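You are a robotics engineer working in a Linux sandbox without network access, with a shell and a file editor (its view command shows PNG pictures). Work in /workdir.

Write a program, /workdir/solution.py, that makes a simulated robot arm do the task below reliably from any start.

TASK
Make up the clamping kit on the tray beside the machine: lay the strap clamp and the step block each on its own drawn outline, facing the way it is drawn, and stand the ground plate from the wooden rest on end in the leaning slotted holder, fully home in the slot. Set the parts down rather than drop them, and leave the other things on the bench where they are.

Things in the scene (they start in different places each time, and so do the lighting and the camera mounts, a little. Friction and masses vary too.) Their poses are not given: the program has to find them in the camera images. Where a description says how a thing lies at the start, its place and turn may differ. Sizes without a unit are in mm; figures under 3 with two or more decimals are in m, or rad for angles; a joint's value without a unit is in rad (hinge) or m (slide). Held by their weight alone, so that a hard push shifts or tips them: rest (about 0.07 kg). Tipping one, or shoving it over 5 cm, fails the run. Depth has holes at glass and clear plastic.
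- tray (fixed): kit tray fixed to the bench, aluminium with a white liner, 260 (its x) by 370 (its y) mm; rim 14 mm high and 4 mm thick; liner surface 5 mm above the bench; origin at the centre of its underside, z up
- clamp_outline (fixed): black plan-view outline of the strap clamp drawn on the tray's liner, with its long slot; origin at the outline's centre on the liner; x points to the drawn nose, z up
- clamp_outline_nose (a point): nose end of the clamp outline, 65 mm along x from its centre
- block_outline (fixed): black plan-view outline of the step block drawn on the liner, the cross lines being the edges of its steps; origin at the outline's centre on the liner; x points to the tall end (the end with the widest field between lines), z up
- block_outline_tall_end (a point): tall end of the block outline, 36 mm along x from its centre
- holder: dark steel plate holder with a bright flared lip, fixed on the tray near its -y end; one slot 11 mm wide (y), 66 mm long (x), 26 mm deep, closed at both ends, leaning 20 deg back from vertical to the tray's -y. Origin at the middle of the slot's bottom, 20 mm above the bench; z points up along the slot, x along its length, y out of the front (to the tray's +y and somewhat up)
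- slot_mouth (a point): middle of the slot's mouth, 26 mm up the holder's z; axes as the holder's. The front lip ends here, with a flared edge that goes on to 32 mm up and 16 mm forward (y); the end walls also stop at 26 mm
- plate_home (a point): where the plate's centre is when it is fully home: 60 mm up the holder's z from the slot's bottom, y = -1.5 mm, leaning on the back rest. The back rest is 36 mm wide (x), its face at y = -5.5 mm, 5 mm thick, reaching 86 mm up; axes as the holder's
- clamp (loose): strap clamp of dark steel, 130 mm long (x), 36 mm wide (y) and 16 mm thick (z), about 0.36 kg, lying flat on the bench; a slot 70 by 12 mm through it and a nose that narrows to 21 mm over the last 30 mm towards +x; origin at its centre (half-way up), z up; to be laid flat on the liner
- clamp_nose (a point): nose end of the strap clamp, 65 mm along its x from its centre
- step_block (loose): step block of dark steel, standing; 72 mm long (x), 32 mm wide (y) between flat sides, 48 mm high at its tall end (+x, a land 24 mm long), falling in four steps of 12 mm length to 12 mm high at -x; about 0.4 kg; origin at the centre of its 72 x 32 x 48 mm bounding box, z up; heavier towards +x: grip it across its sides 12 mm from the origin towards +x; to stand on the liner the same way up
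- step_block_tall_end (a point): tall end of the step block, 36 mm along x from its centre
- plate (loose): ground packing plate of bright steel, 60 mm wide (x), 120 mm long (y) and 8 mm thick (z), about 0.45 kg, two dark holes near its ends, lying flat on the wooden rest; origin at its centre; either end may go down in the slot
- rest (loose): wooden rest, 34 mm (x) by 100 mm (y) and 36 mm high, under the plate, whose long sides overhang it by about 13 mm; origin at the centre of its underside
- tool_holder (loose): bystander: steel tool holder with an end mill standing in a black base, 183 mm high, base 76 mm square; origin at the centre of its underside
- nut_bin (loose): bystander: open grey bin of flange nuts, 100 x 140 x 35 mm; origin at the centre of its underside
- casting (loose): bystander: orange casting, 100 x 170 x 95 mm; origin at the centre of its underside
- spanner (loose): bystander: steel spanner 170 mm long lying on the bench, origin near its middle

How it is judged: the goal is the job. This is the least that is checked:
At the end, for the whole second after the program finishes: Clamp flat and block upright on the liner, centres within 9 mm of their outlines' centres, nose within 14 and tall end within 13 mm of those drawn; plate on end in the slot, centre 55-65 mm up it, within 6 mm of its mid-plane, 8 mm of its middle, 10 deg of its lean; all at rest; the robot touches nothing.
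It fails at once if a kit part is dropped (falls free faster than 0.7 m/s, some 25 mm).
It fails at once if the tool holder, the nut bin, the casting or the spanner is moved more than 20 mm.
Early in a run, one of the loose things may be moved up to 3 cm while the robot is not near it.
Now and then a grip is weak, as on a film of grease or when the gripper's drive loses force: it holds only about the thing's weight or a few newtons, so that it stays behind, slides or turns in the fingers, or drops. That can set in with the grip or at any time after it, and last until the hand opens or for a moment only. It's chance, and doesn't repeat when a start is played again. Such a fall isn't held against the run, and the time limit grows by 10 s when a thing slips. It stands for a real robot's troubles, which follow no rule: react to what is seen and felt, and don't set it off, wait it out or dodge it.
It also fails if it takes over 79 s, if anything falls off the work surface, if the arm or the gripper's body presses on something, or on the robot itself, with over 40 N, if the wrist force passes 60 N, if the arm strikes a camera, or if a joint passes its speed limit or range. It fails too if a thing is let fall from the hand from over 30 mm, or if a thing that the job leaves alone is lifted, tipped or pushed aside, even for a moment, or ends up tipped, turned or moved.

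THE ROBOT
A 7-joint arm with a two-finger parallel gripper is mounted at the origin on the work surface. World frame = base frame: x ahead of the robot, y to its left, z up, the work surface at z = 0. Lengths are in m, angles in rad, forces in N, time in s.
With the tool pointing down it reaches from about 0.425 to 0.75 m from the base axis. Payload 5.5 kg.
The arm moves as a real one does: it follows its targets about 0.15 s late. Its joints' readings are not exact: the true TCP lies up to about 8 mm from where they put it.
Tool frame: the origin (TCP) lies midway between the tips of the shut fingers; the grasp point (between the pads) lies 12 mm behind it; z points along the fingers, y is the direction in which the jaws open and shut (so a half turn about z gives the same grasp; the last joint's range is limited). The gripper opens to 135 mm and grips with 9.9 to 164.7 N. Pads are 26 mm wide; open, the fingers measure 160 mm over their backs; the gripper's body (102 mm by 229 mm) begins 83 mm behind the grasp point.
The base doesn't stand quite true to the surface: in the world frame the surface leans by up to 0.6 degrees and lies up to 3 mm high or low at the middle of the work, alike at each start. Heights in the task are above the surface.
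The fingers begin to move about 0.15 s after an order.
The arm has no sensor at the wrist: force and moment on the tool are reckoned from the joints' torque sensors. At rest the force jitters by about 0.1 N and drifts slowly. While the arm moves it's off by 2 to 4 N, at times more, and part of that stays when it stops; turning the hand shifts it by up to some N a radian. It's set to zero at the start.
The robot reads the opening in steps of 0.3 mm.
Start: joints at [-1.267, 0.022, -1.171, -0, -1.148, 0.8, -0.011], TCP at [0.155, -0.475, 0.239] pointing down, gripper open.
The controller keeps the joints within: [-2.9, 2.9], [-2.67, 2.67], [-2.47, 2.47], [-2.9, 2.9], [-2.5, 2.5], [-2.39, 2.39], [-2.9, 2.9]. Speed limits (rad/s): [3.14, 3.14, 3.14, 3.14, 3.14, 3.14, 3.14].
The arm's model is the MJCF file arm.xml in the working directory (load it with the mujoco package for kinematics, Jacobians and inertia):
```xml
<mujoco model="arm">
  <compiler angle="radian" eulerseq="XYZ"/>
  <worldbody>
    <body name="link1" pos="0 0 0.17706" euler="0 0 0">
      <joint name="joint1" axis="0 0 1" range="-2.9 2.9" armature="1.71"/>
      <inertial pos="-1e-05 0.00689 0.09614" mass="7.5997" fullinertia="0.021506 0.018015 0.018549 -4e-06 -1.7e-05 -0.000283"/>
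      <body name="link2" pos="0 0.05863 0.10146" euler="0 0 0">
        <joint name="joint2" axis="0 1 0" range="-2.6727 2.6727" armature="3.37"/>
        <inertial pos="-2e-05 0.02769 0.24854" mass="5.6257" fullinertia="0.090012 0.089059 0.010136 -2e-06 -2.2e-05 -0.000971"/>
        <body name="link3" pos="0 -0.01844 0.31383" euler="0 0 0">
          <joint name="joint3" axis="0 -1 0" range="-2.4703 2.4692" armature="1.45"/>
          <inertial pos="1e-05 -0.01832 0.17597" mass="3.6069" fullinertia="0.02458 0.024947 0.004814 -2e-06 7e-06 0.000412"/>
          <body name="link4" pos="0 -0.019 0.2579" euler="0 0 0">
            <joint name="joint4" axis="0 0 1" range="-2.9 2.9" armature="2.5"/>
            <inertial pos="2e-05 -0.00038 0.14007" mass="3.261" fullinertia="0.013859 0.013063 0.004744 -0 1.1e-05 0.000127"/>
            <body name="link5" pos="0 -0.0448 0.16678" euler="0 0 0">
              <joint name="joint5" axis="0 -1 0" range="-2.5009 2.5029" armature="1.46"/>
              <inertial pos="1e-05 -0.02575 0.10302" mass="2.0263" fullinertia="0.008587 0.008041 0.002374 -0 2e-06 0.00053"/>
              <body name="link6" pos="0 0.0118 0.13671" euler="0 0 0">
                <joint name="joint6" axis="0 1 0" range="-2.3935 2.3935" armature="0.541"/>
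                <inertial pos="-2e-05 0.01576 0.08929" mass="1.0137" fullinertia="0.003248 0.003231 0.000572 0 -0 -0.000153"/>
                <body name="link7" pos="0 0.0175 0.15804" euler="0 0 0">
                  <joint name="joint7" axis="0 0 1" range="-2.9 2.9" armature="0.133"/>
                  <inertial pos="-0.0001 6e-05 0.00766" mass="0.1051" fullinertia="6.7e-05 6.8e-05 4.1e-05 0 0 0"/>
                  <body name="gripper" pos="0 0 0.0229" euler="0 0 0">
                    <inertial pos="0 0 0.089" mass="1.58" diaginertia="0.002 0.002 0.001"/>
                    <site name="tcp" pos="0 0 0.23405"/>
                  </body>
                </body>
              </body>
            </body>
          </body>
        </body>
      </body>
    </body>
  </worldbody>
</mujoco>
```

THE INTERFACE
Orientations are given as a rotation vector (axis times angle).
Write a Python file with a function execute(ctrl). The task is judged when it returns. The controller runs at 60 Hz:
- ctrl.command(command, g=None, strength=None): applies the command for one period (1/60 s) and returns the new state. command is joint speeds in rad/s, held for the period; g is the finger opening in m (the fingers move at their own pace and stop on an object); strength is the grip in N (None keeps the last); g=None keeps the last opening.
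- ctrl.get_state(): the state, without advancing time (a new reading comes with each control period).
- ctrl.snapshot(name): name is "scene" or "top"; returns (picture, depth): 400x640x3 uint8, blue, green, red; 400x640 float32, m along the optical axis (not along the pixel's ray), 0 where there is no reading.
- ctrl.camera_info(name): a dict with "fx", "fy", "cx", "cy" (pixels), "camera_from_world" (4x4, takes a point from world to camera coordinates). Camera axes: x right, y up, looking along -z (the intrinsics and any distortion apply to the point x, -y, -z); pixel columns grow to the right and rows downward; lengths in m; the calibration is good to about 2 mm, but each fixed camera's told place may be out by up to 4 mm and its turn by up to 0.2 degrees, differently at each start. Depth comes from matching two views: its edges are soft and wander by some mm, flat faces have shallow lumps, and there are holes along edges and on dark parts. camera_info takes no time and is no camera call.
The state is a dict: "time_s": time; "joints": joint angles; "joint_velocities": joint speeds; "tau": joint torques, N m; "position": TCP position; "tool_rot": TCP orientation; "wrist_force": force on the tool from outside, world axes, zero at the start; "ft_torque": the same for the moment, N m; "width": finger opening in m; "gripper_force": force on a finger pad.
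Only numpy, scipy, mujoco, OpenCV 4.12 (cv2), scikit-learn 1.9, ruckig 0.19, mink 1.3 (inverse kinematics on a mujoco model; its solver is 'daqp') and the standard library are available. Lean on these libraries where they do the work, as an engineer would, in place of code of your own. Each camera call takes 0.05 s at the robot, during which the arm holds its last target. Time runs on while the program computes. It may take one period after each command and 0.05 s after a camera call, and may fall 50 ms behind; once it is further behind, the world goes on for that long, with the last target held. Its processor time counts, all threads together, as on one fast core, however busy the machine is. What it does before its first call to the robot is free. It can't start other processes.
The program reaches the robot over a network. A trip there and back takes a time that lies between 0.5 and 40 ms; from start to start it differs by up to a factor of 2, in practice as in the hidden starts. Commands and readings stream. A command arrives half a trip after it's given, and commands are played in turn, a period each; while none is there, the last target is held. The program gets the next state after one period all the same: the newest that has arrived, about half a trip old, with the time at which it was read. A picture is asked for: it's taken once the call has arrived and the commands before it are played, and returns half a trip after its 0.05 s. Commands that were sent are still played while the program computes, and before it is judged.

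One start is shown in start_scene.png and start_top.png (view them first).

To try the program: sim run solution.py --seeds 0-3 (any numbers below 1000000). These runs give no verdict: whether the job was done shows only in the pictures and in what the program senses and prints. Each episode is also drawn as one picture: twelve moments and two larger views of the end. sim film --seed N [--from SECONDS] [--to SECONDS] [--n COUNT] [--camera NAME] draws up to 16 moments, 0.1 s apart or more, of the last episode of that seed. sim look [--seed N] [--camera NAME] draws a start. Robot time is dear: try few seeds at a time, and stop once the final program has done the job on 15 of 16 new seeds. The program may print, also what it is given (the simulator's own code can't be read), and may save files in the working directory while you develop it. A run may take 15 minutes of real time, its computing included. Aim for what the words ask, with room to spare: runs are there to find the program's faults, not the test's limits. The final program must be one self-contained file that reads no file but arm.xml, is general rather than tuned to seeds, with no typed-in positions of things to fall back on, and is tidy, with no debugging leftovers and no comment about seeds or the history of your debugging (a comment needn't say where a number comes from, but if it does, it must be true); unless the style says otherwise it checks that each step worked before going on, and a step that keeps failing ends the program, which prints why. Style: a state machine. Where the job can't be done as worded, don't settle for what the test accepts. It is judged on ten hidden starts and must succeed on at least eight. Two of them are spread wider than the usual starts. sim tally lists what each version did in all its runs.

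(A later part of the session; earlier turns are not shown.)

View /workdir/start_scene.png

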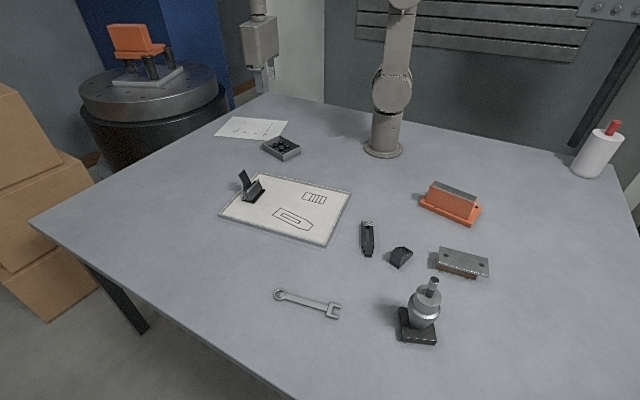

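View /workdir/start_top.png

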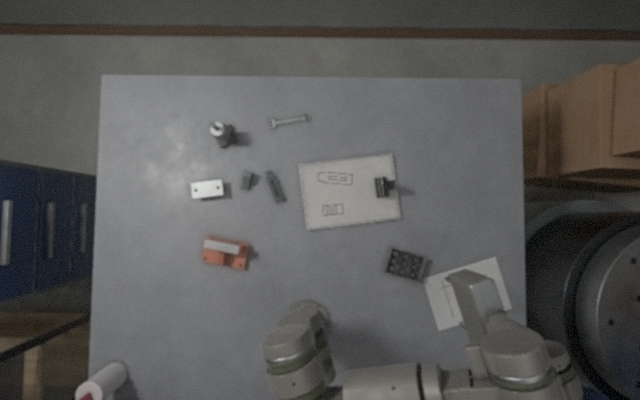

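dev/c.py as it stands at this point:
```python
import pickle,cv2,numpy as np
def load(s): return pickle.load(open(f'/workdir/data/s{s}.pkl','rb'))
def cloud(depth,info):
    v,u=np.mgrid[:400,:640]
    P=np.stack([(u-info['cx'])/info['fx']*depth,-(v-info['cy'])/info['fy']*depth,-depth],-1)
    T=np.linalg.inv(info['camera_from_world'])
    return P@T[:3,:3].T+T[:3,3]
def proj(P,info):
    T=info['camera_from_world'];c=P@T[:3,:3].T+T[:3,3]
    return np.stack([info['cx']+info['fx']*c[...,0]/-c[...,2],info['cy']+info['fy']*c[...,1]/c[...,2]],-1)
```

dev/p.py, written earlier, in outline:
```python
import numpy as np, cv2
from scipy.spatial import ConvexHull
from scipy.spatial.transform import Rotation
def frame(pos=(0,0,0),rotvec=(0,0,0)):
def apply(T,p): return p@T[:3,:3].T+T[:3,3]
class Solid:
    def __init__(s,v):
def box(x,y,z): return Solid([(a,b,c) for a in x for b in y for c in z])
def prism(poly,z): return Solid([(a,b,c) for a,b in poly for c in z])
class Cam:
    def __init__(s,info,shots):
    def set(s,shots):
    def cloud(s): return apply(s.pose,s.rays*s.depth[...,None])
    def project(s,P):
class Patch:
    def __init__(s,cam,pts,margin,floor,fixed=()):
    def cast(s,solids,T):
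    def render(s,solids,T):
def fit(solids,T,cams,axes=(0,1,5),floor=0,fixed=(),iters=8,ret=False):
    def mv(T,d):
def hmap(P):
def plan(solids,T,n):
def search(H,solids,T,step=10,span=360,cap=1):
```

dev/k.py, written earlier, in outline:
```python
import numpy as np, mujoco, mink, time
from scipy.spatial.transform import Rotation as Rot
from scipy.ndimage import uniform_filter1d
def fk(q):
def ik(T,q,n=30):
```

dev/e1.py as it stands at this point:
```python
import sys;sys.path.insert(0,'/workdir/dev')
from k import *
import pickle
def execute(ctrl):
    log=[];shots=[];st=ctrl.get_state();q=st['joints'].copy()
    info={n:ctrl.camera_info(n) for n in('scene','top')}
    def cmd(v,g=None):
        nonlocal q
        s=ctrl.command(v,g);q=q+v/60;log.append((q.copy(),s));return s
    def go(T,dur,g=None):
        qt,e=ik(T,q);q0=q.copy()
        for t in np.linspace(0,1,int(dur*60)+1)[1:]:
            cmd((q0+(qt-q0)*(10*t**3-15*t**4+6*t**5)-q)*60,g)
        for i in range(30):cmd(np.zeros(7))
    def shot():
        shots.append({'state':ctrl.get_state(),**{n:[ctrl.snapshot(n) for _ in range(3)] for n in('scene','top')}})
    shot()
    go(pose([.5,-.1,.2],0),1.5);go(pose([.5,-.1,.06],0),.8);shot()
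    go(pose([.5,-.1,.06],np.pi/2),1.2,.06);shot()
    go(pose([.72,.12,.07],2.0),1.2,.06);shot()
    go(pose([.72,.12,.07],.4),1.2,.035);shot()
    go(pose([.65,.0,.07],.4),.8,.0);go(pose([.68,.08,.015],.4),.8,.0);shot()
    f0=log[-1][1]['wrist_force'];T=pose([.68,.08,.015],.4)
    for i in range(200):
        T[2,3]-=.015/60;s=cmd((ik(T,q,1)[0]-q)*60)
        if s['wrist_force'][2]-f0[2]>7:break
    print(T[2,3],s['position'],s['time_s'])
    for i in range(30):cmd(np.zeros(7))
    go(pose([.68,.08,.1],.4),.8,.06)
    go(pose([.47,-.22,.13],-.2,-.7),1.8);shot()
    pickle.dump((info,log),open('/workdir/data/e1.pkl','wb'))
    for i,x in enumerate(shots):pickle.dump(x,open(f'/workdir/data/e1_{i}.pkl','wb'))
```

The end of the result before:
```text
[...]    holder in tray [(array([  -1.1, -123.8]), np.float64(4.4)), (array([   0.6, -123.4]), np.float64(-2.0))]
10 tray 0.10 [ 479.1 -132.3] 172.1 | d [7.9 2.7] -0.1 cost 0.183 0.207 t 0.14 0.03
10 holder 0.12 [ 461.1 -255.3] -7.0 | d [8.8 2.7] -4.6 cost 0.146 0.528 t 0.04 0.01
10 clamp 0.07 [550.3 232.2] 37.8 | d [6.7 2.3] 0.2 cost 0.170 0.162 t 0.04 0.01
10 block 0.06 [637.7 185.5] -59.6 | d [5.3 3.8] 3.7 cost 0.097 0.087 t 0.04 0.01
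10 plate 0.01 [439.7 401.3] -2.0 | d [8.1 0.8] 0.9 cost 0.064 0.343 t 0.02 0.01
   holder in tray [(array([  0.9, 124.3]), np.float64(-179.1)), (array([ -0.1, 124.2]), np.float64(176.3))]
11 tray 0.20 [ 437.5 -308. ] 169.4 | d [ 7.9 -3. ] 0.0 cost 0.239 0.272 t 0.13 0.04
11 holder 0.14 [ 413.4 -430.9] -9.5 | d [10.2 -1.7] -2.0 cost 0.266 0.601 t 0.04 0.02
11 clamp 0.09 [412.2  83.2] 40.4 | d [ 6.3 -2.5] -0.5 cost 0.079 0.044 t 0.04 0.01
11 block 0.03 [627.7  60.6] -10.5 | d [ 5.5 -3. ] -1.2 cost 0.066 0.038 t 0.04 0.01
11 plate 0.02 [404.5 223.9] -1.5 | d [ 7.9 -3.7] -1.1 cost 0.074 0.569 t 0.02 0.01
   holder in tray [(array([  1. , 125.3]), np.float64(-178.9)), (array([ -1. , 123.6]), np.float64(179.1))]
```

```bash
cd /workdir; cat > dev/t2.py <<'E'
import sys;sys.path.insert(0,'dev')
from c import load
from p import *
import pickle
F=pickle.load(open('data/fits.pkl','rb'))
C=[[Cam(d['info'][n],d[n]) for n in('top','scene')] for d in map(load,range(12))]
for b in(.6,.8,1,1.2,1.5):
    Cam.blur=b;o=[]
    for name,sol in(('clamp',CLAMP),('block',BLOCK)):
        for i in(0,1):
            e=0
            for s in range(12):
                T,c,[(a,m)]=fit(sol,F[s][name][i],[C[s][i]],ret=True);e+=np.minimum((a-m)**2,.01**2).mean()/12
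            o.append(np.sqrt(e)*1e3)
    print(b,np.round(o,2))
Cam.blur=1
def rect(cam,T,z,hx,hy,res=.0005,what=None):
    x,y=np.meshgrid(np.arange(-hx,hx,res),np.arange(hy,-hy,-res));uv=cam.project(apply(T,np.dstack([x,y,x*0+z]))).astype(np.float32)
    return cv2.remap((cam.img if what is None else what).astype(np.float32),uv[...,0],uv[...,1],cv2.INTER_LINEAR)
rows=[]
for i in(0,1):
    r=[]
    for name,z in(('clamp',.008),('block',.024),('plate',.004),('holder',.026)):
        r.append(np.mean([rect(C[s][i],F[s][name][i],z,.09,.08) for s in range(12)],0))
    rows.append(np.hstack(r))
    r=[]
    for name,z in(('clamp',.008),('block',.024),('plate',.004),('holder',.026)):
        h=np.mean([rect(C[s][i],F[s][name][i],z,.09,.08,what=C[s][i].cloud()[...,2]) for s in range(12)],0)
        r.append(cv2.applyColorMap(np.clip(h/(.02 if name=='clamp' else .06)*255,0,255).astype(np.uint8),cv2.COLORMAP_TURBO))
    rows.append(np.hstack(r))
im=np.vstack(rows).astype(np.uint8);im[::40,::2]=255;im[::2,20::40]=255
cv2.imwrite('pics/a.png',im)
cv2.imwrite('pics/b.png',np.vstack([np.hstack([rect(C[s][i],F[s]['tray'][i]@frame(rotvec=(0,0,np.pi*(abs(yaw(F[s]['tray'][i]))>90))),.005,.14,.2,.0008) for s in range(k,k+5)]) for k in(0,5) for i in(0,1)]))
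E
python3 dev/t2.py
```

View /workdir/pics/a.png

View /workdir/pics/b.png

```text
0.6 [2.31 2.24 2.42 2.51]
0.8 [2.19 2.17 2.21 2.42]
1 [2.14 2.18 2.14 2.43]
1.2 [2.15 2.26 2.23 2.54]
1.5 [2.25 2.48 2.55 2.85]
[ WARN:0@2.942] global loadsave.cpp:1063 imwrite_ Unsupported depth image for selected encoder is fallbacked to CV_8U.
```

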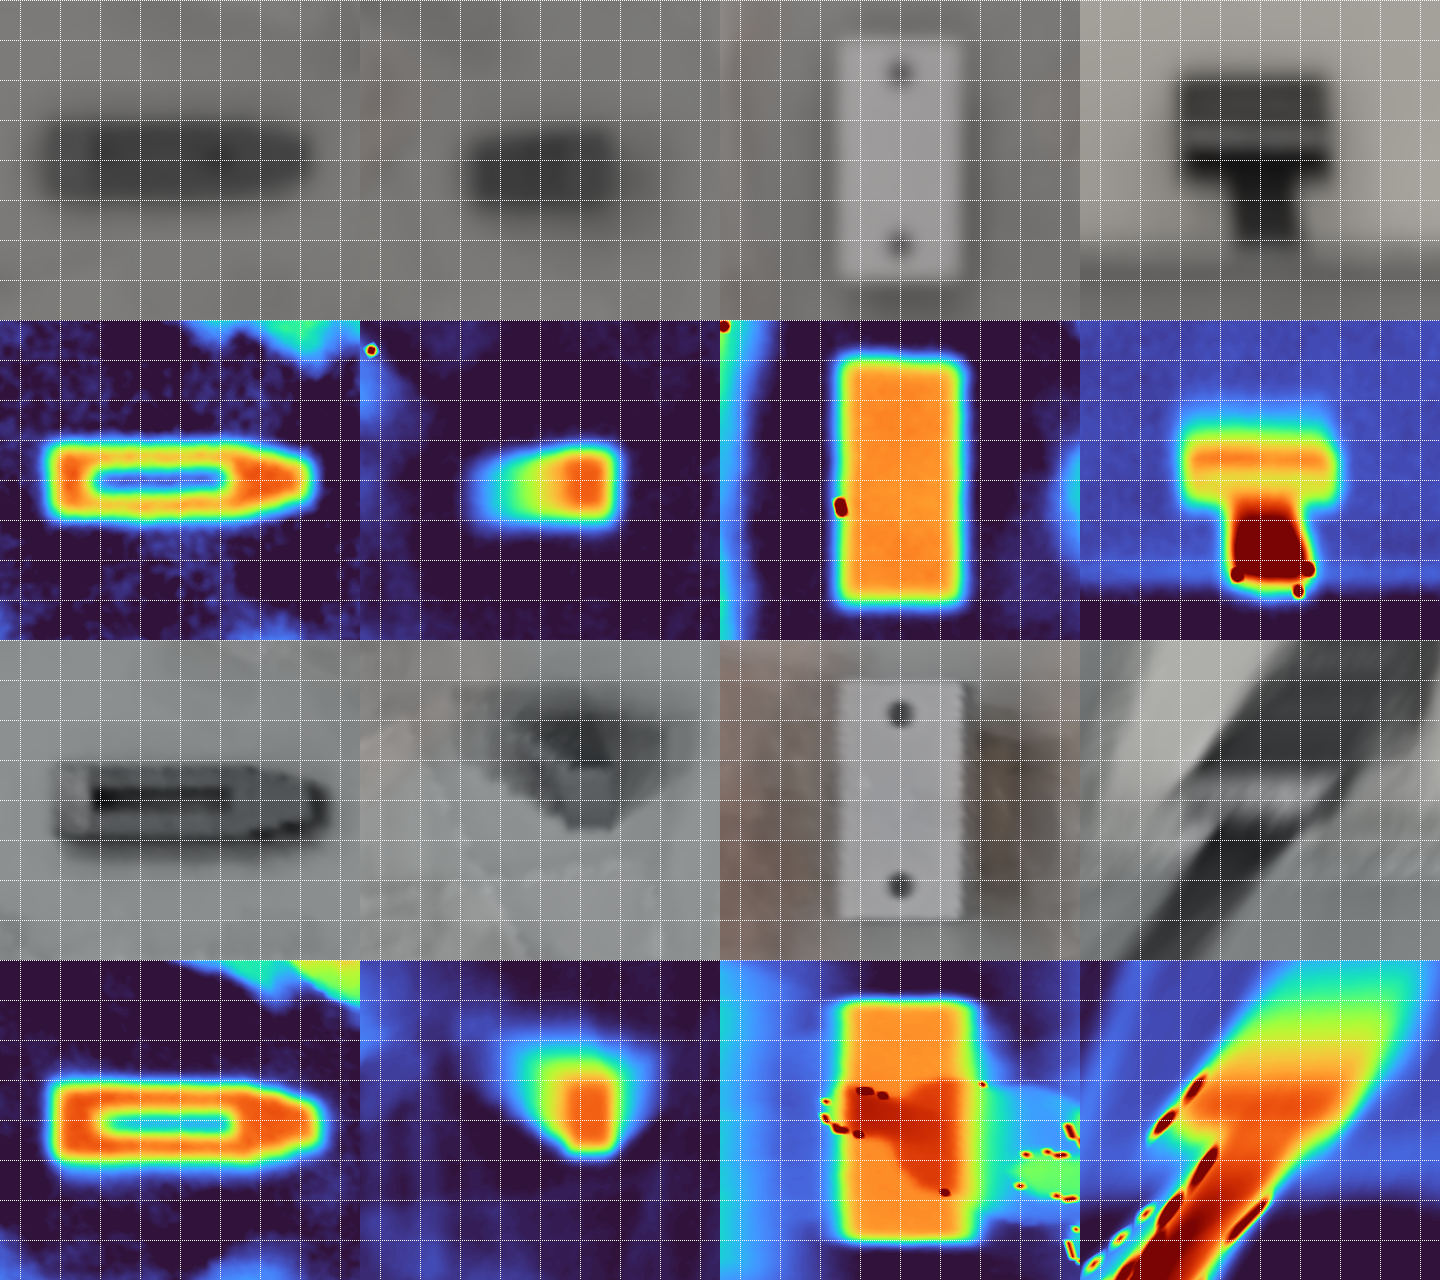

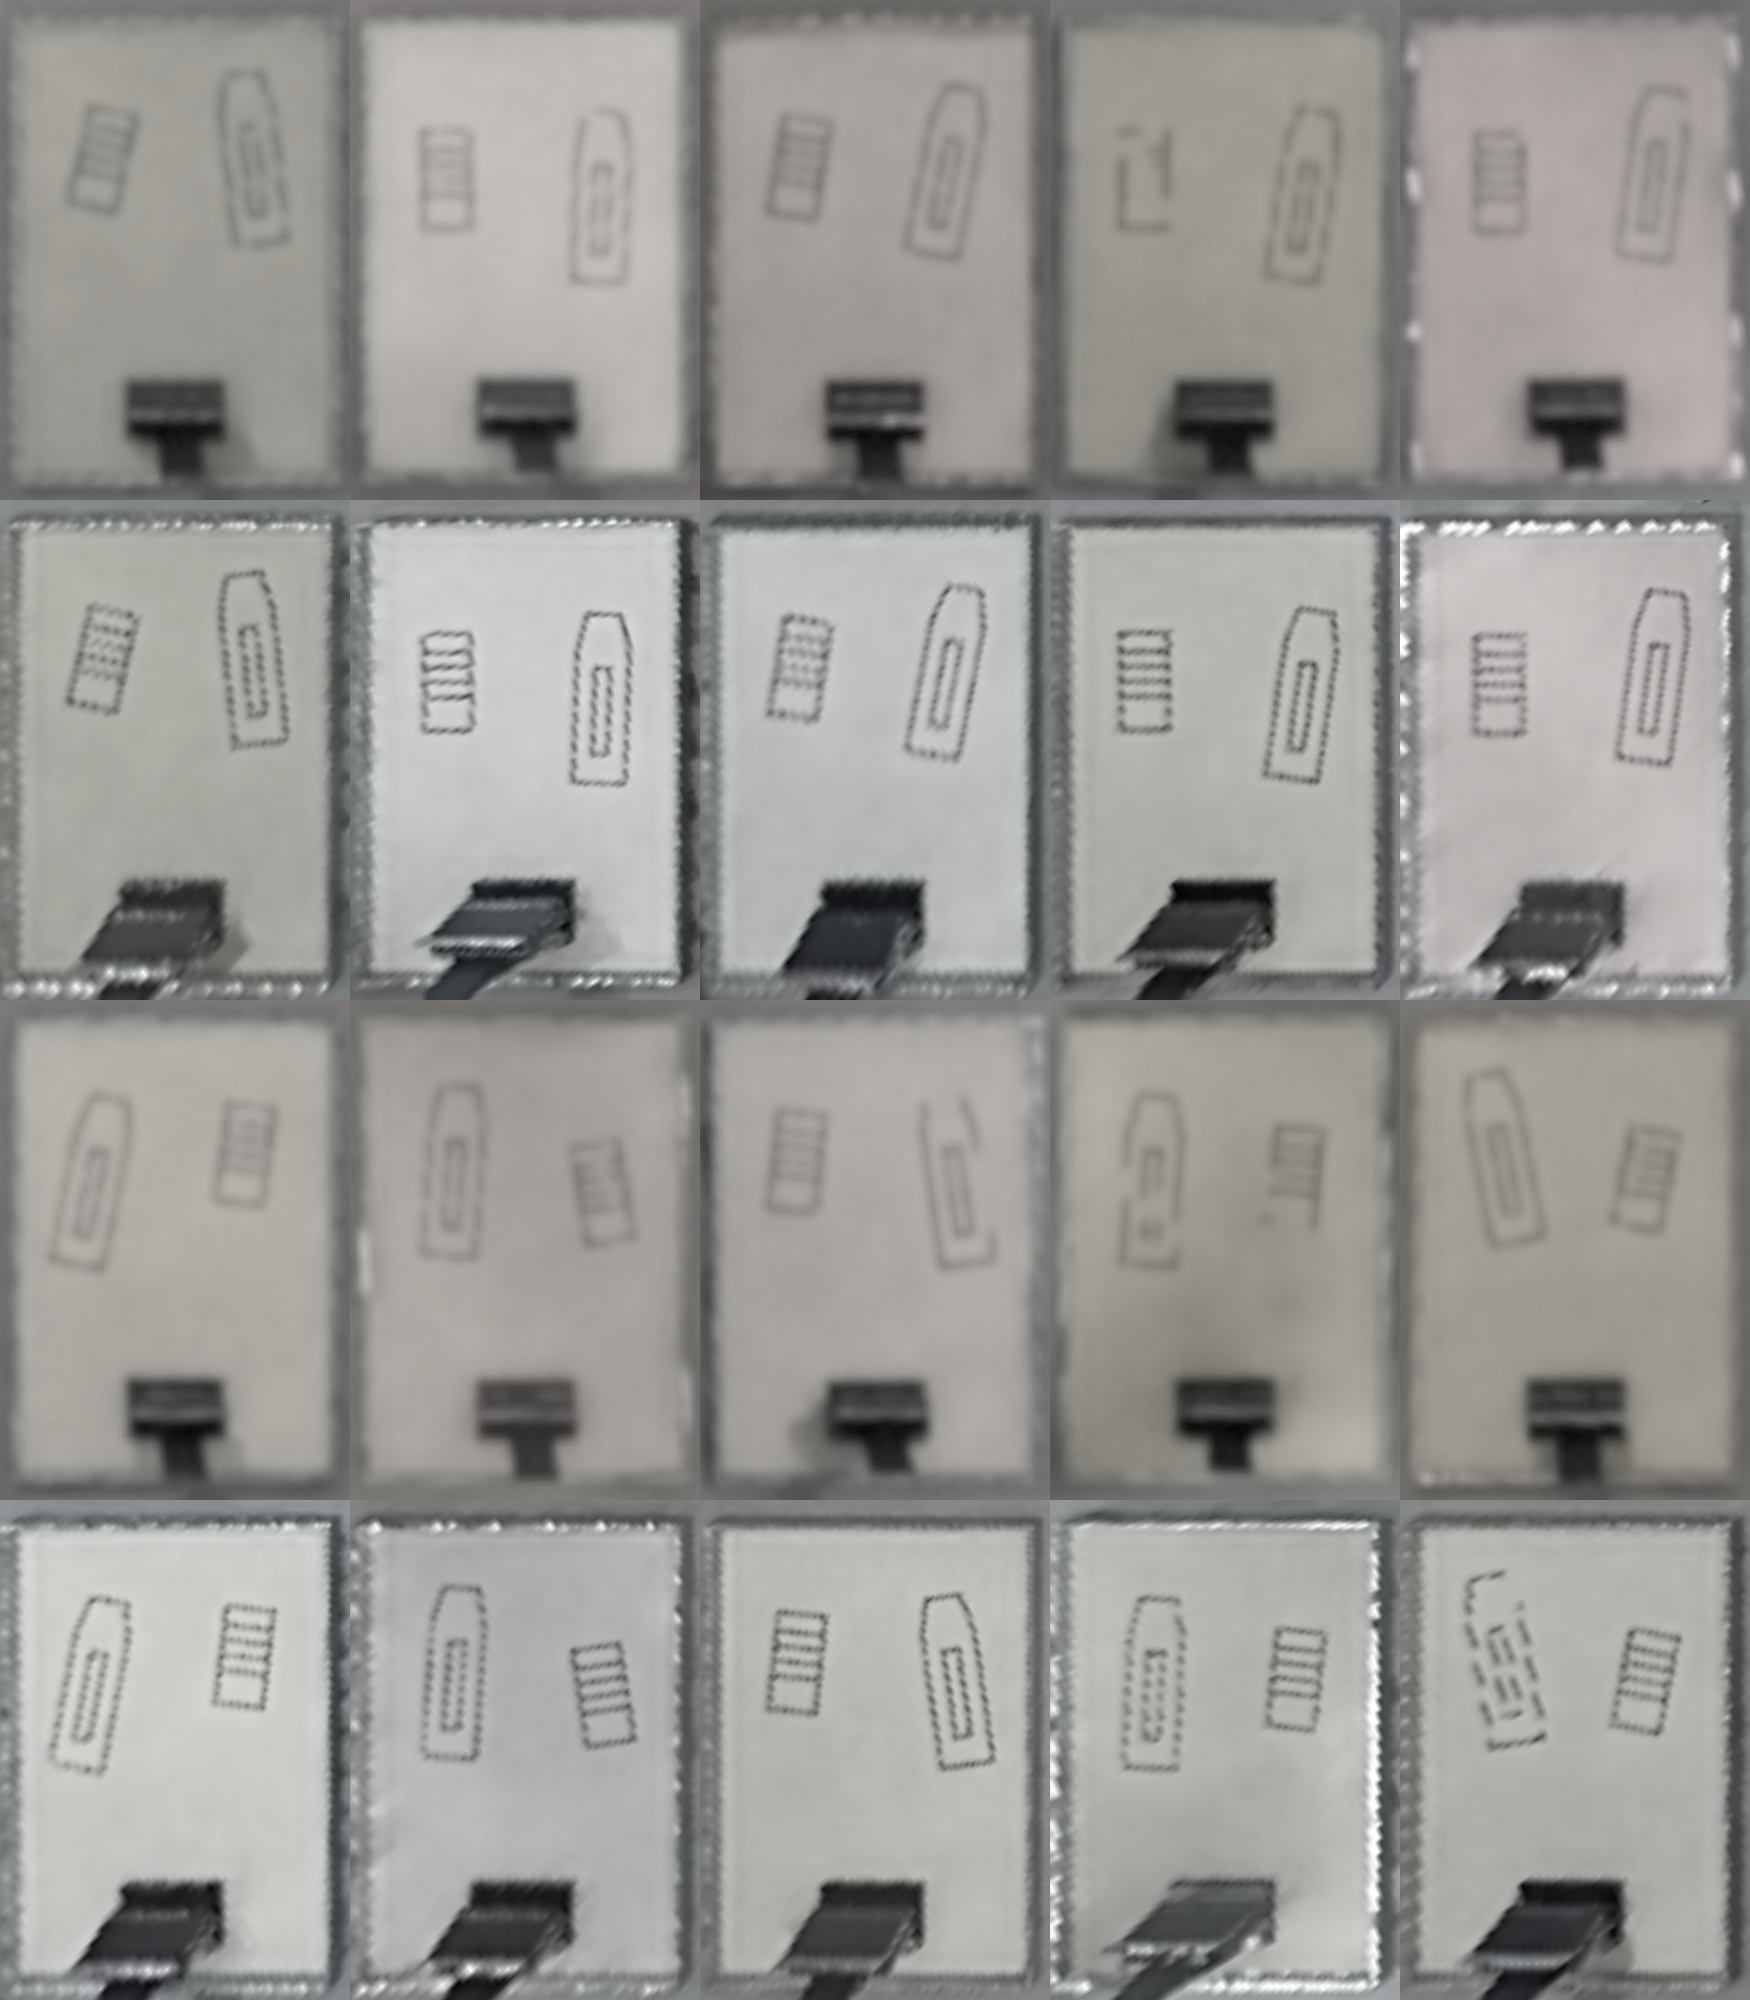

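```bash
cd /workdir; cat > dev/t3.py <<'E'
import sys;sys.path.insert(0,'dev')
from c import load
from p import *
import pickle
from scipy.optimize import minimize
from scipy.ndimage import map_coordinates
F=pickle.load(open('data/fits.pkl','rb'))
C=[[Cam(d['info'][n],d[n]) for n in('top','scene')] for d in map(load,range(12))]
def tray(s,i):return F[s]['tray'][i]@frame(rotvec=(0,0,np.pi*(abs(yaw(F[s]['tray'][i]))>90)))
def ink(cam):
    g=cam.img.mean(2).astype(np.float32);b=cv2.morphologyEx(g,cv2.MORPH_CLOSE,np.ones((5,5)));return 1-g/b
def rect(cam,T,z,hx,hy,what,res=.00025):
    x,y=np.meshgrid(np.arange(-hx,hx,res),np.arange(hy,-hy,-res));uv=cam.project(apply(T,np.dstack([x,y,x*0+z]))).astype(np.float32)
    return cv2.remap(what.astype(np.float32),uv[...,0],uv[...,1],cv2.INTER_LINEAR)
def pts(lines):
    return np.vstack([np.linspace(a,b,int(np.hypot(*np.subtract(a,b)))+1) for l in lines for a,b in zip(l,l[1:])])*MM
CL=pts([[(-69,22),(36,22),(69,14),(69,-14),(36,-22),(-69,-22),(-69,22)],[(-45,6),(25,6),(25,-6),(-45,-6),(-45,6)]])
BL=pts([[(-40,20),(40,20),(40,-20),(-40,-20),(-40,20)]]+[[(x,-20),(x,20)] for x in(-24,-12,0,12)])
rows=[]
for P,a0 in((CL,90),(BL,-90)):
    A=[[],[]]
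    for s in range(12):
      for i in (0,1):
        cam=C[s][i];I=ink(cam);Ib=cv2.GaussianBlur(I,(0,0),.8);T0=tray(s,i)
        mk=lambda x:T0@frame((x[0]*MM,x[1]*MM,.005),(0,0,np.radians(x[2])))
        f=lambda x:-map_coordinates(Ib,cam.project(apply(mk(x),np.c_[P,0*P[:,0]])).T[::-1],order=1).mean()
        if i==0:
            Iq=Ib;Ib=cv2.GaussianBlur(I,(0,0),1.2)
            x=min(((x,y,a0+a) for x in list(range(-75,-45,5))+list(range(45,80,5)) for y in range(35,85,4) for a in(-12,-6,0,6,12) if (x>0)==((s in(5,6,8,9,11))==(a0<0))),key=f);Ib=Iq
        x=minimize(f,x,method='Nelder-Mead',options=dict(initial_simplex=np.vstack([x,x+3*np.eye(3)]))).x;print(s,i,x.round(1),end=' | ')
        A[i].append(rect(cam,mk(x),0,.08,.04,I))
      print()
    for i in(0,1):
        m=np.mean(A[i],0);rows.append(np.clip(255-m/m.max()*255,0,255))
        from scipy.signal import find_peaks
        px=m[150:170].mean(0);py=m[:,230:300].mean(1)
        print('x',find_peaks(px,prominence=.01)[0]*.25-80,'y',40-find_peaks(py,prominence=.01)[0]*.25, m.max())
im=np.vstack([np.hstack(rows[:2]),np.hstack(rows[2:])]).astype(np.uint8);im[::40,::4]=0;im[::4,::40]=0;cv2.imwrite('pics/a.png',im)
# holder residuals
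def H(p):
    w,bf,bb,bh,t,lo=p
    tilt=[box((-18,18),(-10.5,-5.5),(0,86)),box((-w,w),(-5.5-t,-5.5),(-lo,26)),box((-w,w),(5.5,5.5+t),(-lo,26)),box((33,w),(-6,6),(-lo,26)),box((-w,-33),(-6,6),(-lo,26)),Solid([(x,y,z) for x in(-w,w) for y,z in((5.5,26),(16,32),(17.5,29.5),(7,23.5))])]
    return [Solid(apply(HT,s.vertices)/MM) for s in tilt]+[box((-w,w),(-bb,bf),(0,bh))]
Ps=[]
for s in range(12):
  for i in(0,1):
    T=tray(s,i)@frame((0,-.1245,0));Ps.append((Patch(C[s][i],apply(T,np.vstack([x.vertices for x in H([38,20,20,15,5,8])])),6,0,[(TRAY,tray(s,i))]),T))
def cost(p):
    h=H(p[:6]);e=0
    for pa,T in Ps:
        D=pa.render(h,T@frame((0,p[6]*MM,0)));gy,gx=np.gradient(pa.seen);e+=np.log1p(((D-pa.seen)/.006)**2)[pa.seen>0].mean()
    return e/24
x=np.array([39,20,20,15,5,8,0.]);r=minimize(cost,x,method='Nelder-Mead',options=dict(initial_simplex=np.vstack([x,x+2*np.eye(7)]),maxfev=400));print(cost(x),r.fun,r.x)
h=H(r.x[:6]);ims=[]
for pa,T in Ps[:12]:
    D=pa.render(h,T@frame((0,r.x[6]*MM,0)));ims.append(cv2.resize(cv2.applyColorMap(np.clip((pa.seen-D)/.02*128+128,0,255).astype(np.uint8),cv2.COLORMAP_TURBO),(260,260),interpolation=0))
cv2.imwrite('pics/b.png',np.vstack([np.hstack(ims[::2]),np.hstack(ims[1::2])]))
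E
OMP_NUM_THREADS=1 OPENBLAS_NUM_THREADS=1 python3 dev/t3.py
```

View /workdir/pics/a.png

View /workdir/pics/b.png

```text
0 0 [61.3 73.4 96.2] | 0 1 [61.  73.1 95.7] | 
1 0 [61.  43.  87.8] | 1 1 [60.8 41.2 88. ] | 
2 0 [57.9 63.6 78.6] | 2 1 [58.2 62.8 78.5] | 
3 0 [63.3 44.3 81. ] | 3 1 [62.5 44.8 81.4] | 
4 0 [63.2 61.5 82.4] | 4 1 [63.5 58.8 81.9] | 
5 0 [-65.5  55.4  78.3] | 5 1 [-66.5  52.9  78.4] | 
6 0 [-56.8  63.2  86.2] | 6 1 [-56.6  62.   85.7] | 
7 0 [65.2 56.7 98.4] | 7 1 [63.6 55.6 98.3] | 
8 0 [-58.2  56.2  87.7] | 8 1 [-57.3  53.7  86.9] | 
9 0 [-58.9  74.2 101.1] | 9 1 [-58.4  72.6 100.6] | 
10 0 [60.7 74.2 98.7] | 10 1 [59.5 73.5 98.7] | 
11 0 [-64.9  72.8  80.6] | 11 1 [-64.5  72.9  80.2] | 
x [-69.   -43.5   23.25  67.5 ] y [ 21.     5.5   -6.25 -21.  ] 0.15137507
x [-67.75 -44.5    1.75  11.75  24.5   67.75] y [ 20.75   5.75  -6.25 -21.25] 0.4292648
0 0 [ -58.2   72.7 -103.3] | 0 1 [ -58.3   72.9 -103.1] | 
1 0 [-63.   56.3 -88.9] | 1 1 [-62.5  54.5 -88.4] | 
2 0 [-60.9  66.  -99.9] | 2 1 [-60.4  65.4 -99.6] | 
3 0 [-65.7  56.9 -89.6] | 3 1 [-65.   55.2 -89.5] | 
4 0 [-60.8  53.7 -90.9] | 4 1 [-61.2  52.4 -89.9] | 
5 0 [ 55.8  76.6 -97.5] | 5 1 [ 55.1  74.6 -96.8] | 
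6 0 [ 62.1  45.6 -79.7] | 6 1 [ 62.   43.9 -81.1] | 
7 0 [-62.8  70.5 -96.3] | 7 1 [-63.   70.1 -95.7] | 
8 0 [ 54.7  56.6 -95. ] | 8 1 [ 56.1  56.7 -96. ] | 
9 0 [  55.8   56.9 -102.4] | 9 1 [  55.6   55.3 -101.4] | 
10 0 [-60.4  45.6 -94.8] | 10 1 [-61.5  45.2 -94.1] | 
11 0 [ 64.6  61.7 -90.6] | 11 1 [ 64.7  62.3 -90.2] | 
x [-39.   -23.25 -11.75   0.75  12.    38.75] y [ 17.25 -17.25] 0.14910406
x [-38.75 -24.25 -12.    -0.25  12.    38.5 ] y [ 18.75   0.5  -18.25] 0.43011007
0.36759305 0.3547873795032501 [38.16255733 20.24254686 24.96516175 11.23040654  5.0409017   6.1198867
  0.09702332]
```

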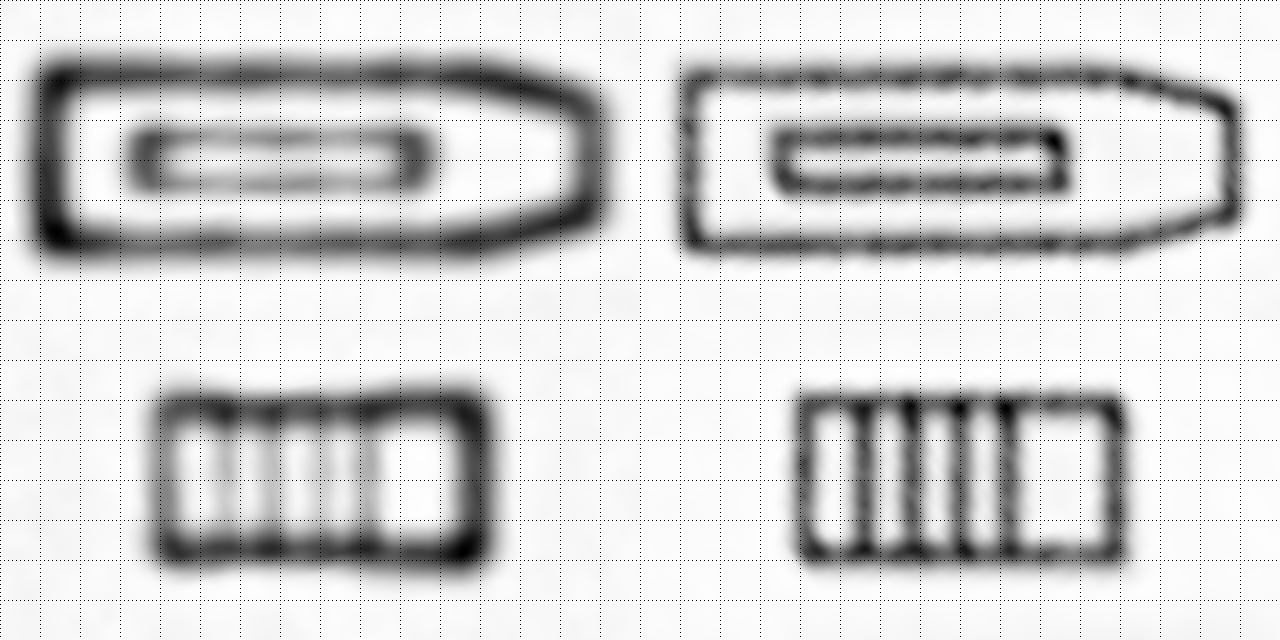

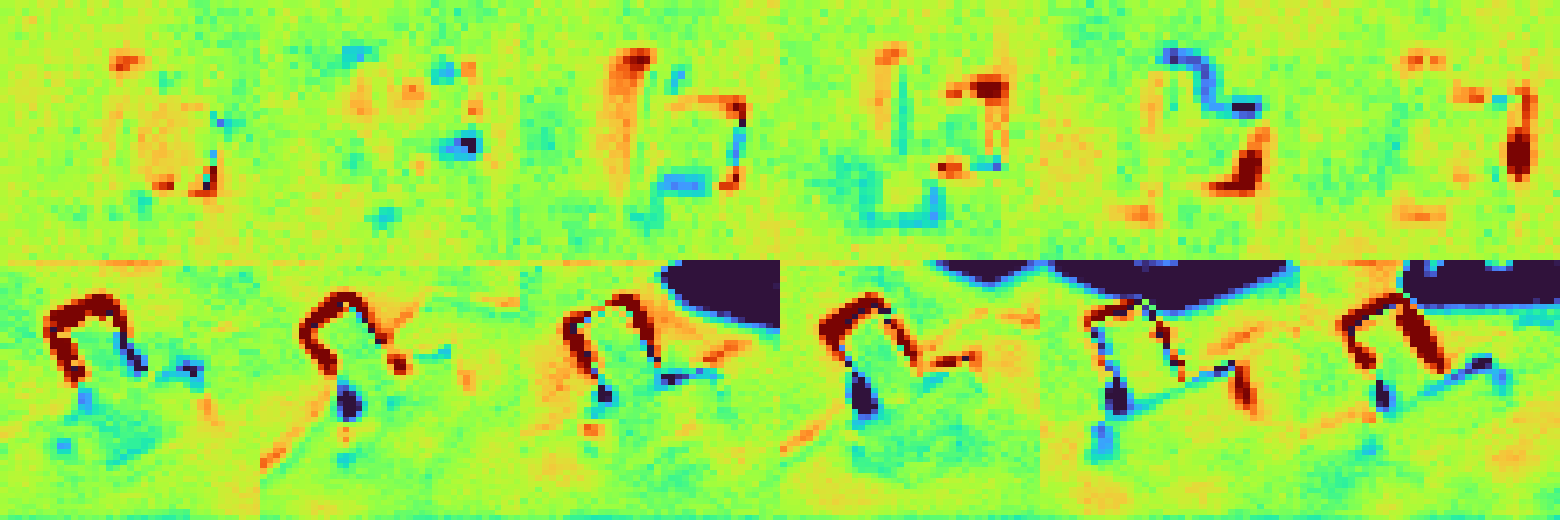

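```bash
cd /workdir; cat > dev/e2.py <<'E'
import sys;sys.path.insert(0,'/workdir/dev')
from k import *
import pickle
def execute(ctrl):
    log=[];st=ctrl.get_state();q=st['joints'].copy()
    def cmd(v,g=None):
        nonlocal q
        s=ctrl.command(v,g);q=q+v/60;log.append((q.copy(),s));return s
    def go(T,dur,rest):
        qt,e=ik(T,q);q0=q.copy()
        for t in np.linspace(0,1,int(dur*60)+1)[1:]:
            cmd((q0+(qt-q0)*(10*t**3-15*t**4+6*t**5)-q)*60)
        for i in range(rest):cmd(np.zeros(7))
    T=pose([.5,-.15,.2],0,-.6);go(T,1.8,40)
    for d,n,rest in(((0,0,-.02),45,60),((0,0,-.02),45,10),((0,-.012,0),40,10),((0,0,-.02),45,5),((0,0,.02),15,5),((.016,0,0),15,15),((0,0,-.02),45,50),((0,0,.02),45,50),((0,0,-.02),45,30)):
        for i in range(n):
            T[:3,3]+=np.array(d)/60;cmd((ik(T,q,1)[0]-q)*60)
        for i in range(rest):cmd(np.zeros(7))
    pickle.dump(log,open('/workdir/data/e2.pkl','wb'))
E
sim run dev/e2.py --seeds 1-1
cat > dev/plot.py <<'E'
import cv2,numpy as np
def plot(t,series,path='/workdir/pics/a.png',W=1700,h=260):
    out=[];cols=[(0,0,255),(0,150,0),(255,0,0),(0,170,220),(200,0,200),(150,150,0),(0,0,0)]
    for name,Y in series:
        Y=np.array(Y).reshape(len(t),-1);im=np.full((h,W,3),255,np.uint8);lo,hi=Y.min(),Y.max()+1e-9
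        X=(t-t[0])/(t[-1]-t[0])*(W-1)
        for k in range(int(t[0])+1,int(t[-1])+1):
            x=int((k-t[0])/(t[-1]-t[0])*(W-1));cv2.line(im,(x,0),(x,h),(220,220,220));cv2.putText(im,str(k),(x,h-3),0,.4,(0,0,0))
        f=lambda y:(h-15-(y-lo)/(hi-lo)*(h-30))
        cv2.line(im,(0,int(f(0))),(W,int(f(0))),(180,180,180))
        for j in range(Y.shape[1]):cv2.polylines(im,[np.c_[X,f(Y[:,j])].astype(np.int32)],False,cols[j%7])
        cv2.putText(im,f'{name} [{lo:.2f},{hi:.2f}]',(5,14),0,.5,(0,0,0));im[-1]=0;out.append(im)
    cv2.imwrite(path,np.vstack(out))
E
python3 - <<'E'
import sys;sys.path.insert(0,'/workdir/dev')
from k import *;from plot import plot;import pickle
log=pickle.load(open('/workdir/data/e2.pkl','rb'))[140:]
t=np.array([s['time_s'] for q,s in log]);P=np.array([fk(q)[:3,3] for q,s in log]);M=np.array([s['position'] for q,s in log])
plot(t,[('cmd',(P-P[0])*1e3),('err',(M-P)*1e3),('qerr',[(s['joints']-q)*1e3 for q,s in log]),('F',[s['wrist_force'] for q,s in log]),('M',[s['ft_torque'] for q,s in log])])
E
```

View /workdir/pics/a.png

```text
seed 1: ran (13.36 s)
  peaks (forces smoothed over 0.04 s; joint_speed as a share of its limit): {'wrist_N': 1.66, 'joint_speed': 0.58}
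seed 1 drawn, picture: /workdir/pics/film_15_1.png
1 run
```

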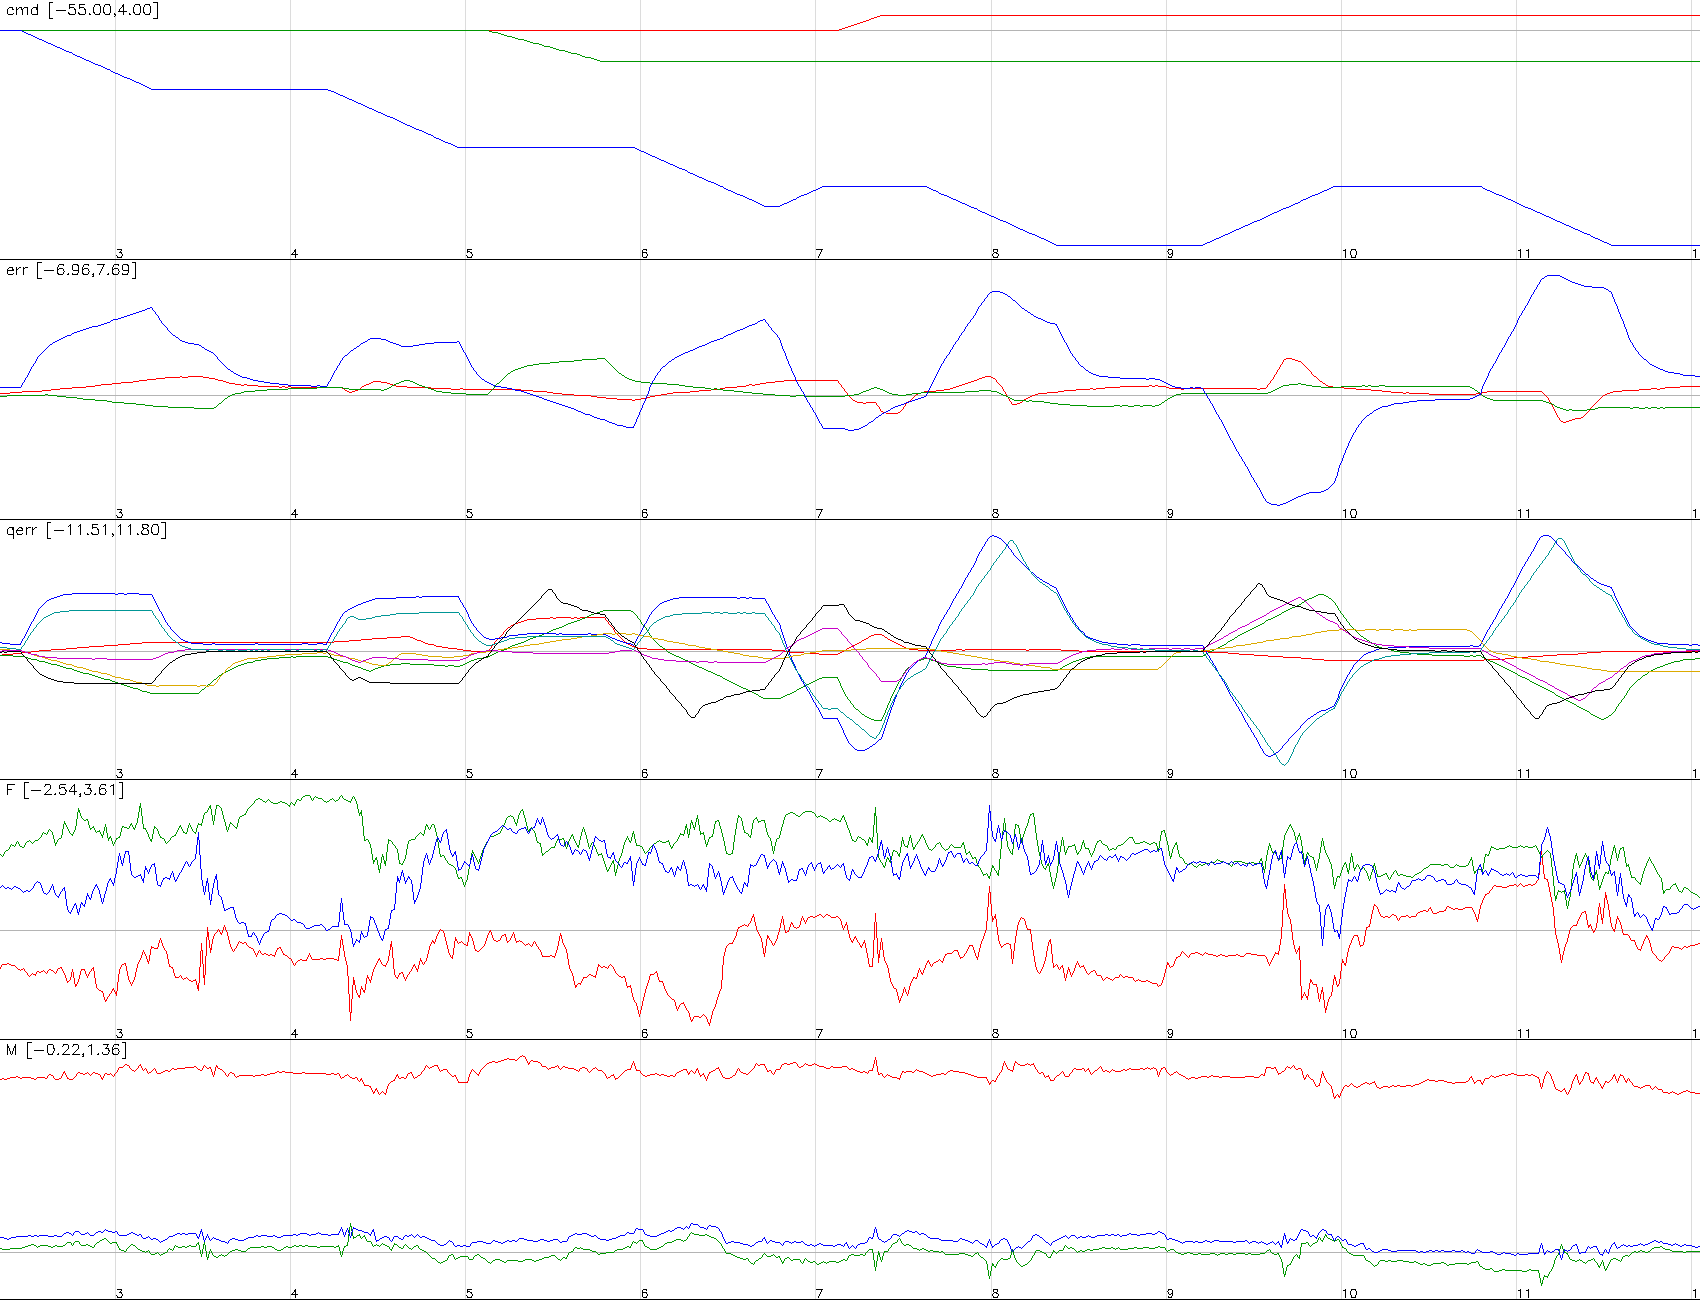

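```bash
cd /workdir; python3 - <<'E'
import pickle,numpy as np,sys,cv2
sys.path.insert(0,'dev')
from c import *
np.set_printoptions(linewidth=220,suppress=True)
info,log=pickle.load(open('data/e1.pkl','rb'))
x=pickle.load(open('data/e1_4.pkl','rb'));p=x['state']['position']
u,v=proj(p+[0.1,0.04,.17],info['scene']).round().astype(int)
for k in range(3):
  print((x['scene'][k][1][v,u-28:u+28]*1000).astype(int))
for dv in (4,8,12,16):
  print((x['scene'][0][1][v+dv,u-28:u+28]*1000).astype(int));print(x['scene'][0][0][v+dv,u-28:u+28,1])
ims=[]
for i in(1,4,6):
  x=pickle.load(open(f'data/e1_{i}.pkl','rb'));p=x['state']['position'];u,v=proj(p+[0,0,.12],info['scene']).round().astype(int)
  D=x['scene'][0][1][v-65:v+65,u-65:u+65];im=cv2.applyColorMap(np.clip((D-.45)/.9*255,0,255).astype(np.uint8),cv2.COLORMAP_TURBO)*(D>0)[...,None].astype(np.uint8)
  ims.append(cv2.resize(im,None,fx=5,fy=5,interpolation=0))
cv2.imwrite('pics/a.png',np.hstack(ims))
E
```

View /workdir/pics/a.png

```text
[852 850 850 852 853 853 852 850   0   0 573 550 546 543 542 542 541 541 542 539 540 542 541 541 540 540 539 540 540 540 540 539 538 539 539 540 539 539 540 540 540 539 540 540 543 557   0   0 852 856 856 855 857 858
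 858 855]
[852 856 851 850 851 853 854 849   0   0 575 550 546 545 544 542 542 540 541 538 541 542 539 541 540 541 541 541 539 540 538 538 537 538 539 536 537 537 539 539 538 540 540 541 546 582   0 811 850 857 858 857 856 856
 854 856]
[852 850 852 853 853 853 853 853   0   0   0 551 547 545 543 542 541 540 540 542 541 541 541 542 544 540 541 541 541 540 538 539 538 539 537 536 538 536 537 539 540 539 539 541 545 576   0   0 854 856 856 858 857 857
 854 854]
[841 841 846 843 844 848 845 844 802 702 601 562 557 553 553 550 549 549 550 548 551 548 547 547 548 546 546 547 546 545 546 545 547 545 547 547 547 546 547 546 546 547 546 548 552 600   0 841 849 846 848 846 848 846
 845 844]
[145 142 145 145 146 142 144 145 150 162  96  68  69  70  70  75  68  65  71  71  75  72  68  74  74  71  68  72  68  67  72  70  73  64  66  70  70  67  70  71  73  74  83  85  92 115 146 148 147 143 142 146 145 150
 148 147]
[833 835 835 831 835 833 832 836 817   0   0 568 562 559 558 556 557 556 557 556 556 557 556 556 553 552 554 554 551 553 553 552 553 552 551 551 553 552 552 551 552 554 556 558 578   0 796 833 832 836   0 836 835 836
 837 835]
[146 146 145 145 145 145 145 149 149 158  93  71  70  68  72  72  66  70  64  72  70  72  68  68  74  68  67  68  70  71  68  68  67  70  70  70  68  73  72  75  72  76  82  91  99 134 149 147 145 144 142 144 145 143
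 144 148]
[819 821 823 823 822 823 822 824 814 724 609 575 571 569 563 564 564 565 564 562 562 564 566 564 564 564 562 561 559 560 561 560 559 556 559 558 558 560 559 560 561 561 564 578   0   0 821 821 823 823 825 822 824 824
 822 826]
[146 149 147 145 144 145 148 146 151 159  93  66  70  72  70  75  72  71  75  67  70  70  64  66  71  69  70  70  71  73  70  73  69  69  70  73  71  69  68  68  69  78  84  92 110 147 145 146 139 144 144 144 146 144
 147 144]
[813 811 811 813 812 812 809 809 809 813 804   0   0 599 581 577 573 574 573 573 572 573 573 573 573 572 572 571 571 570 570 567 567 567 568   0 567 565 568 566 567 570 575   0   0 797 812 815 810 813 811 809 813 812
 811 814]
[141 143 142 145 144 142 146 146 146 150 153 149 118  85  59  63  62  64  62  67  65  66  65  65  64  66  66  68  66  66  73  73  69  74  71  76  72  74  70  67  71  79  85  99 134 143 140 140 142 144 139 139 147 143
 145 146]
```

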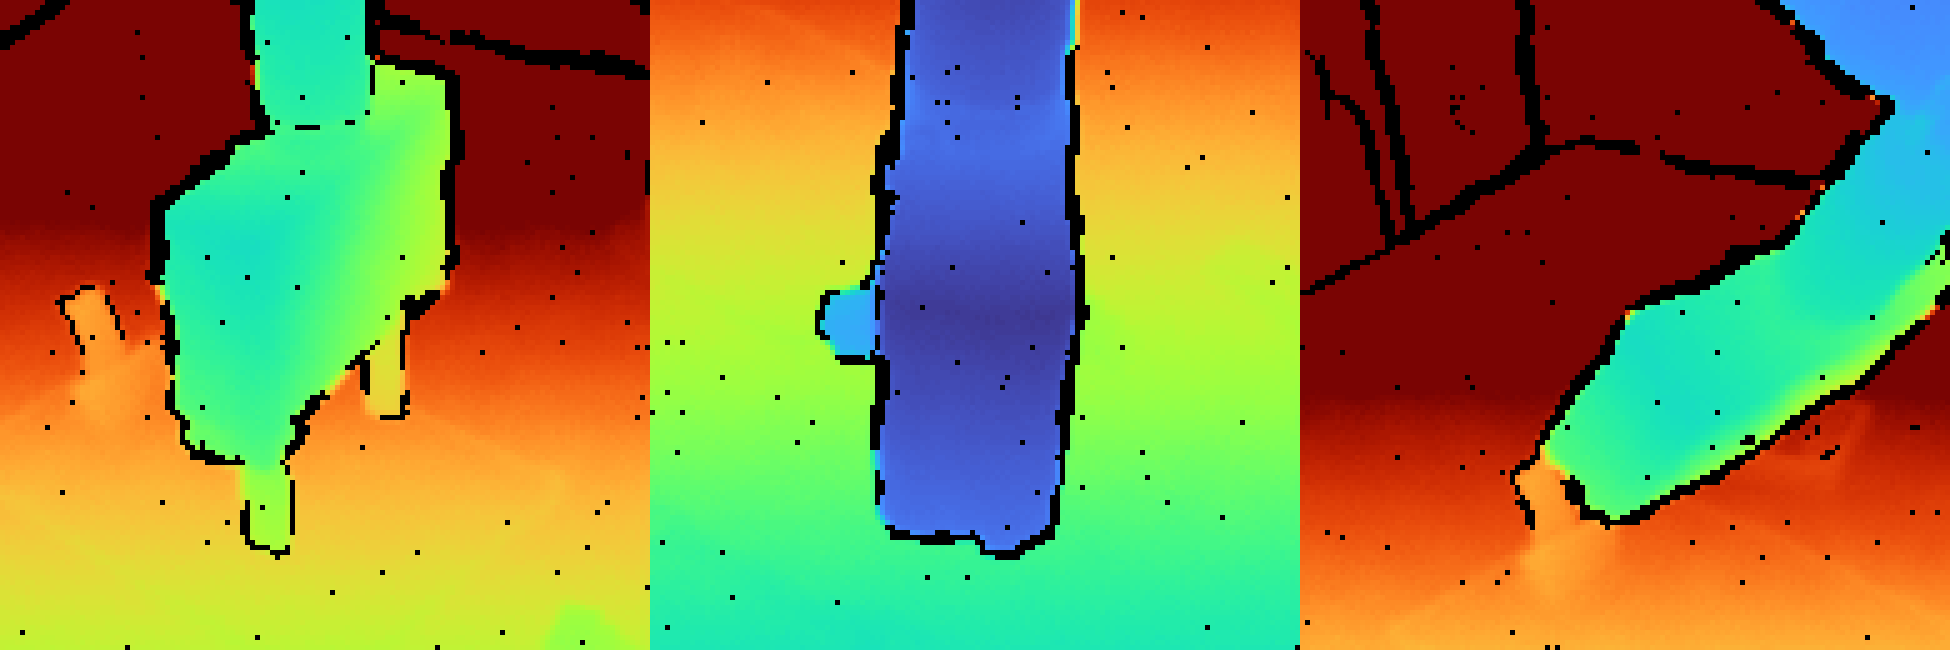

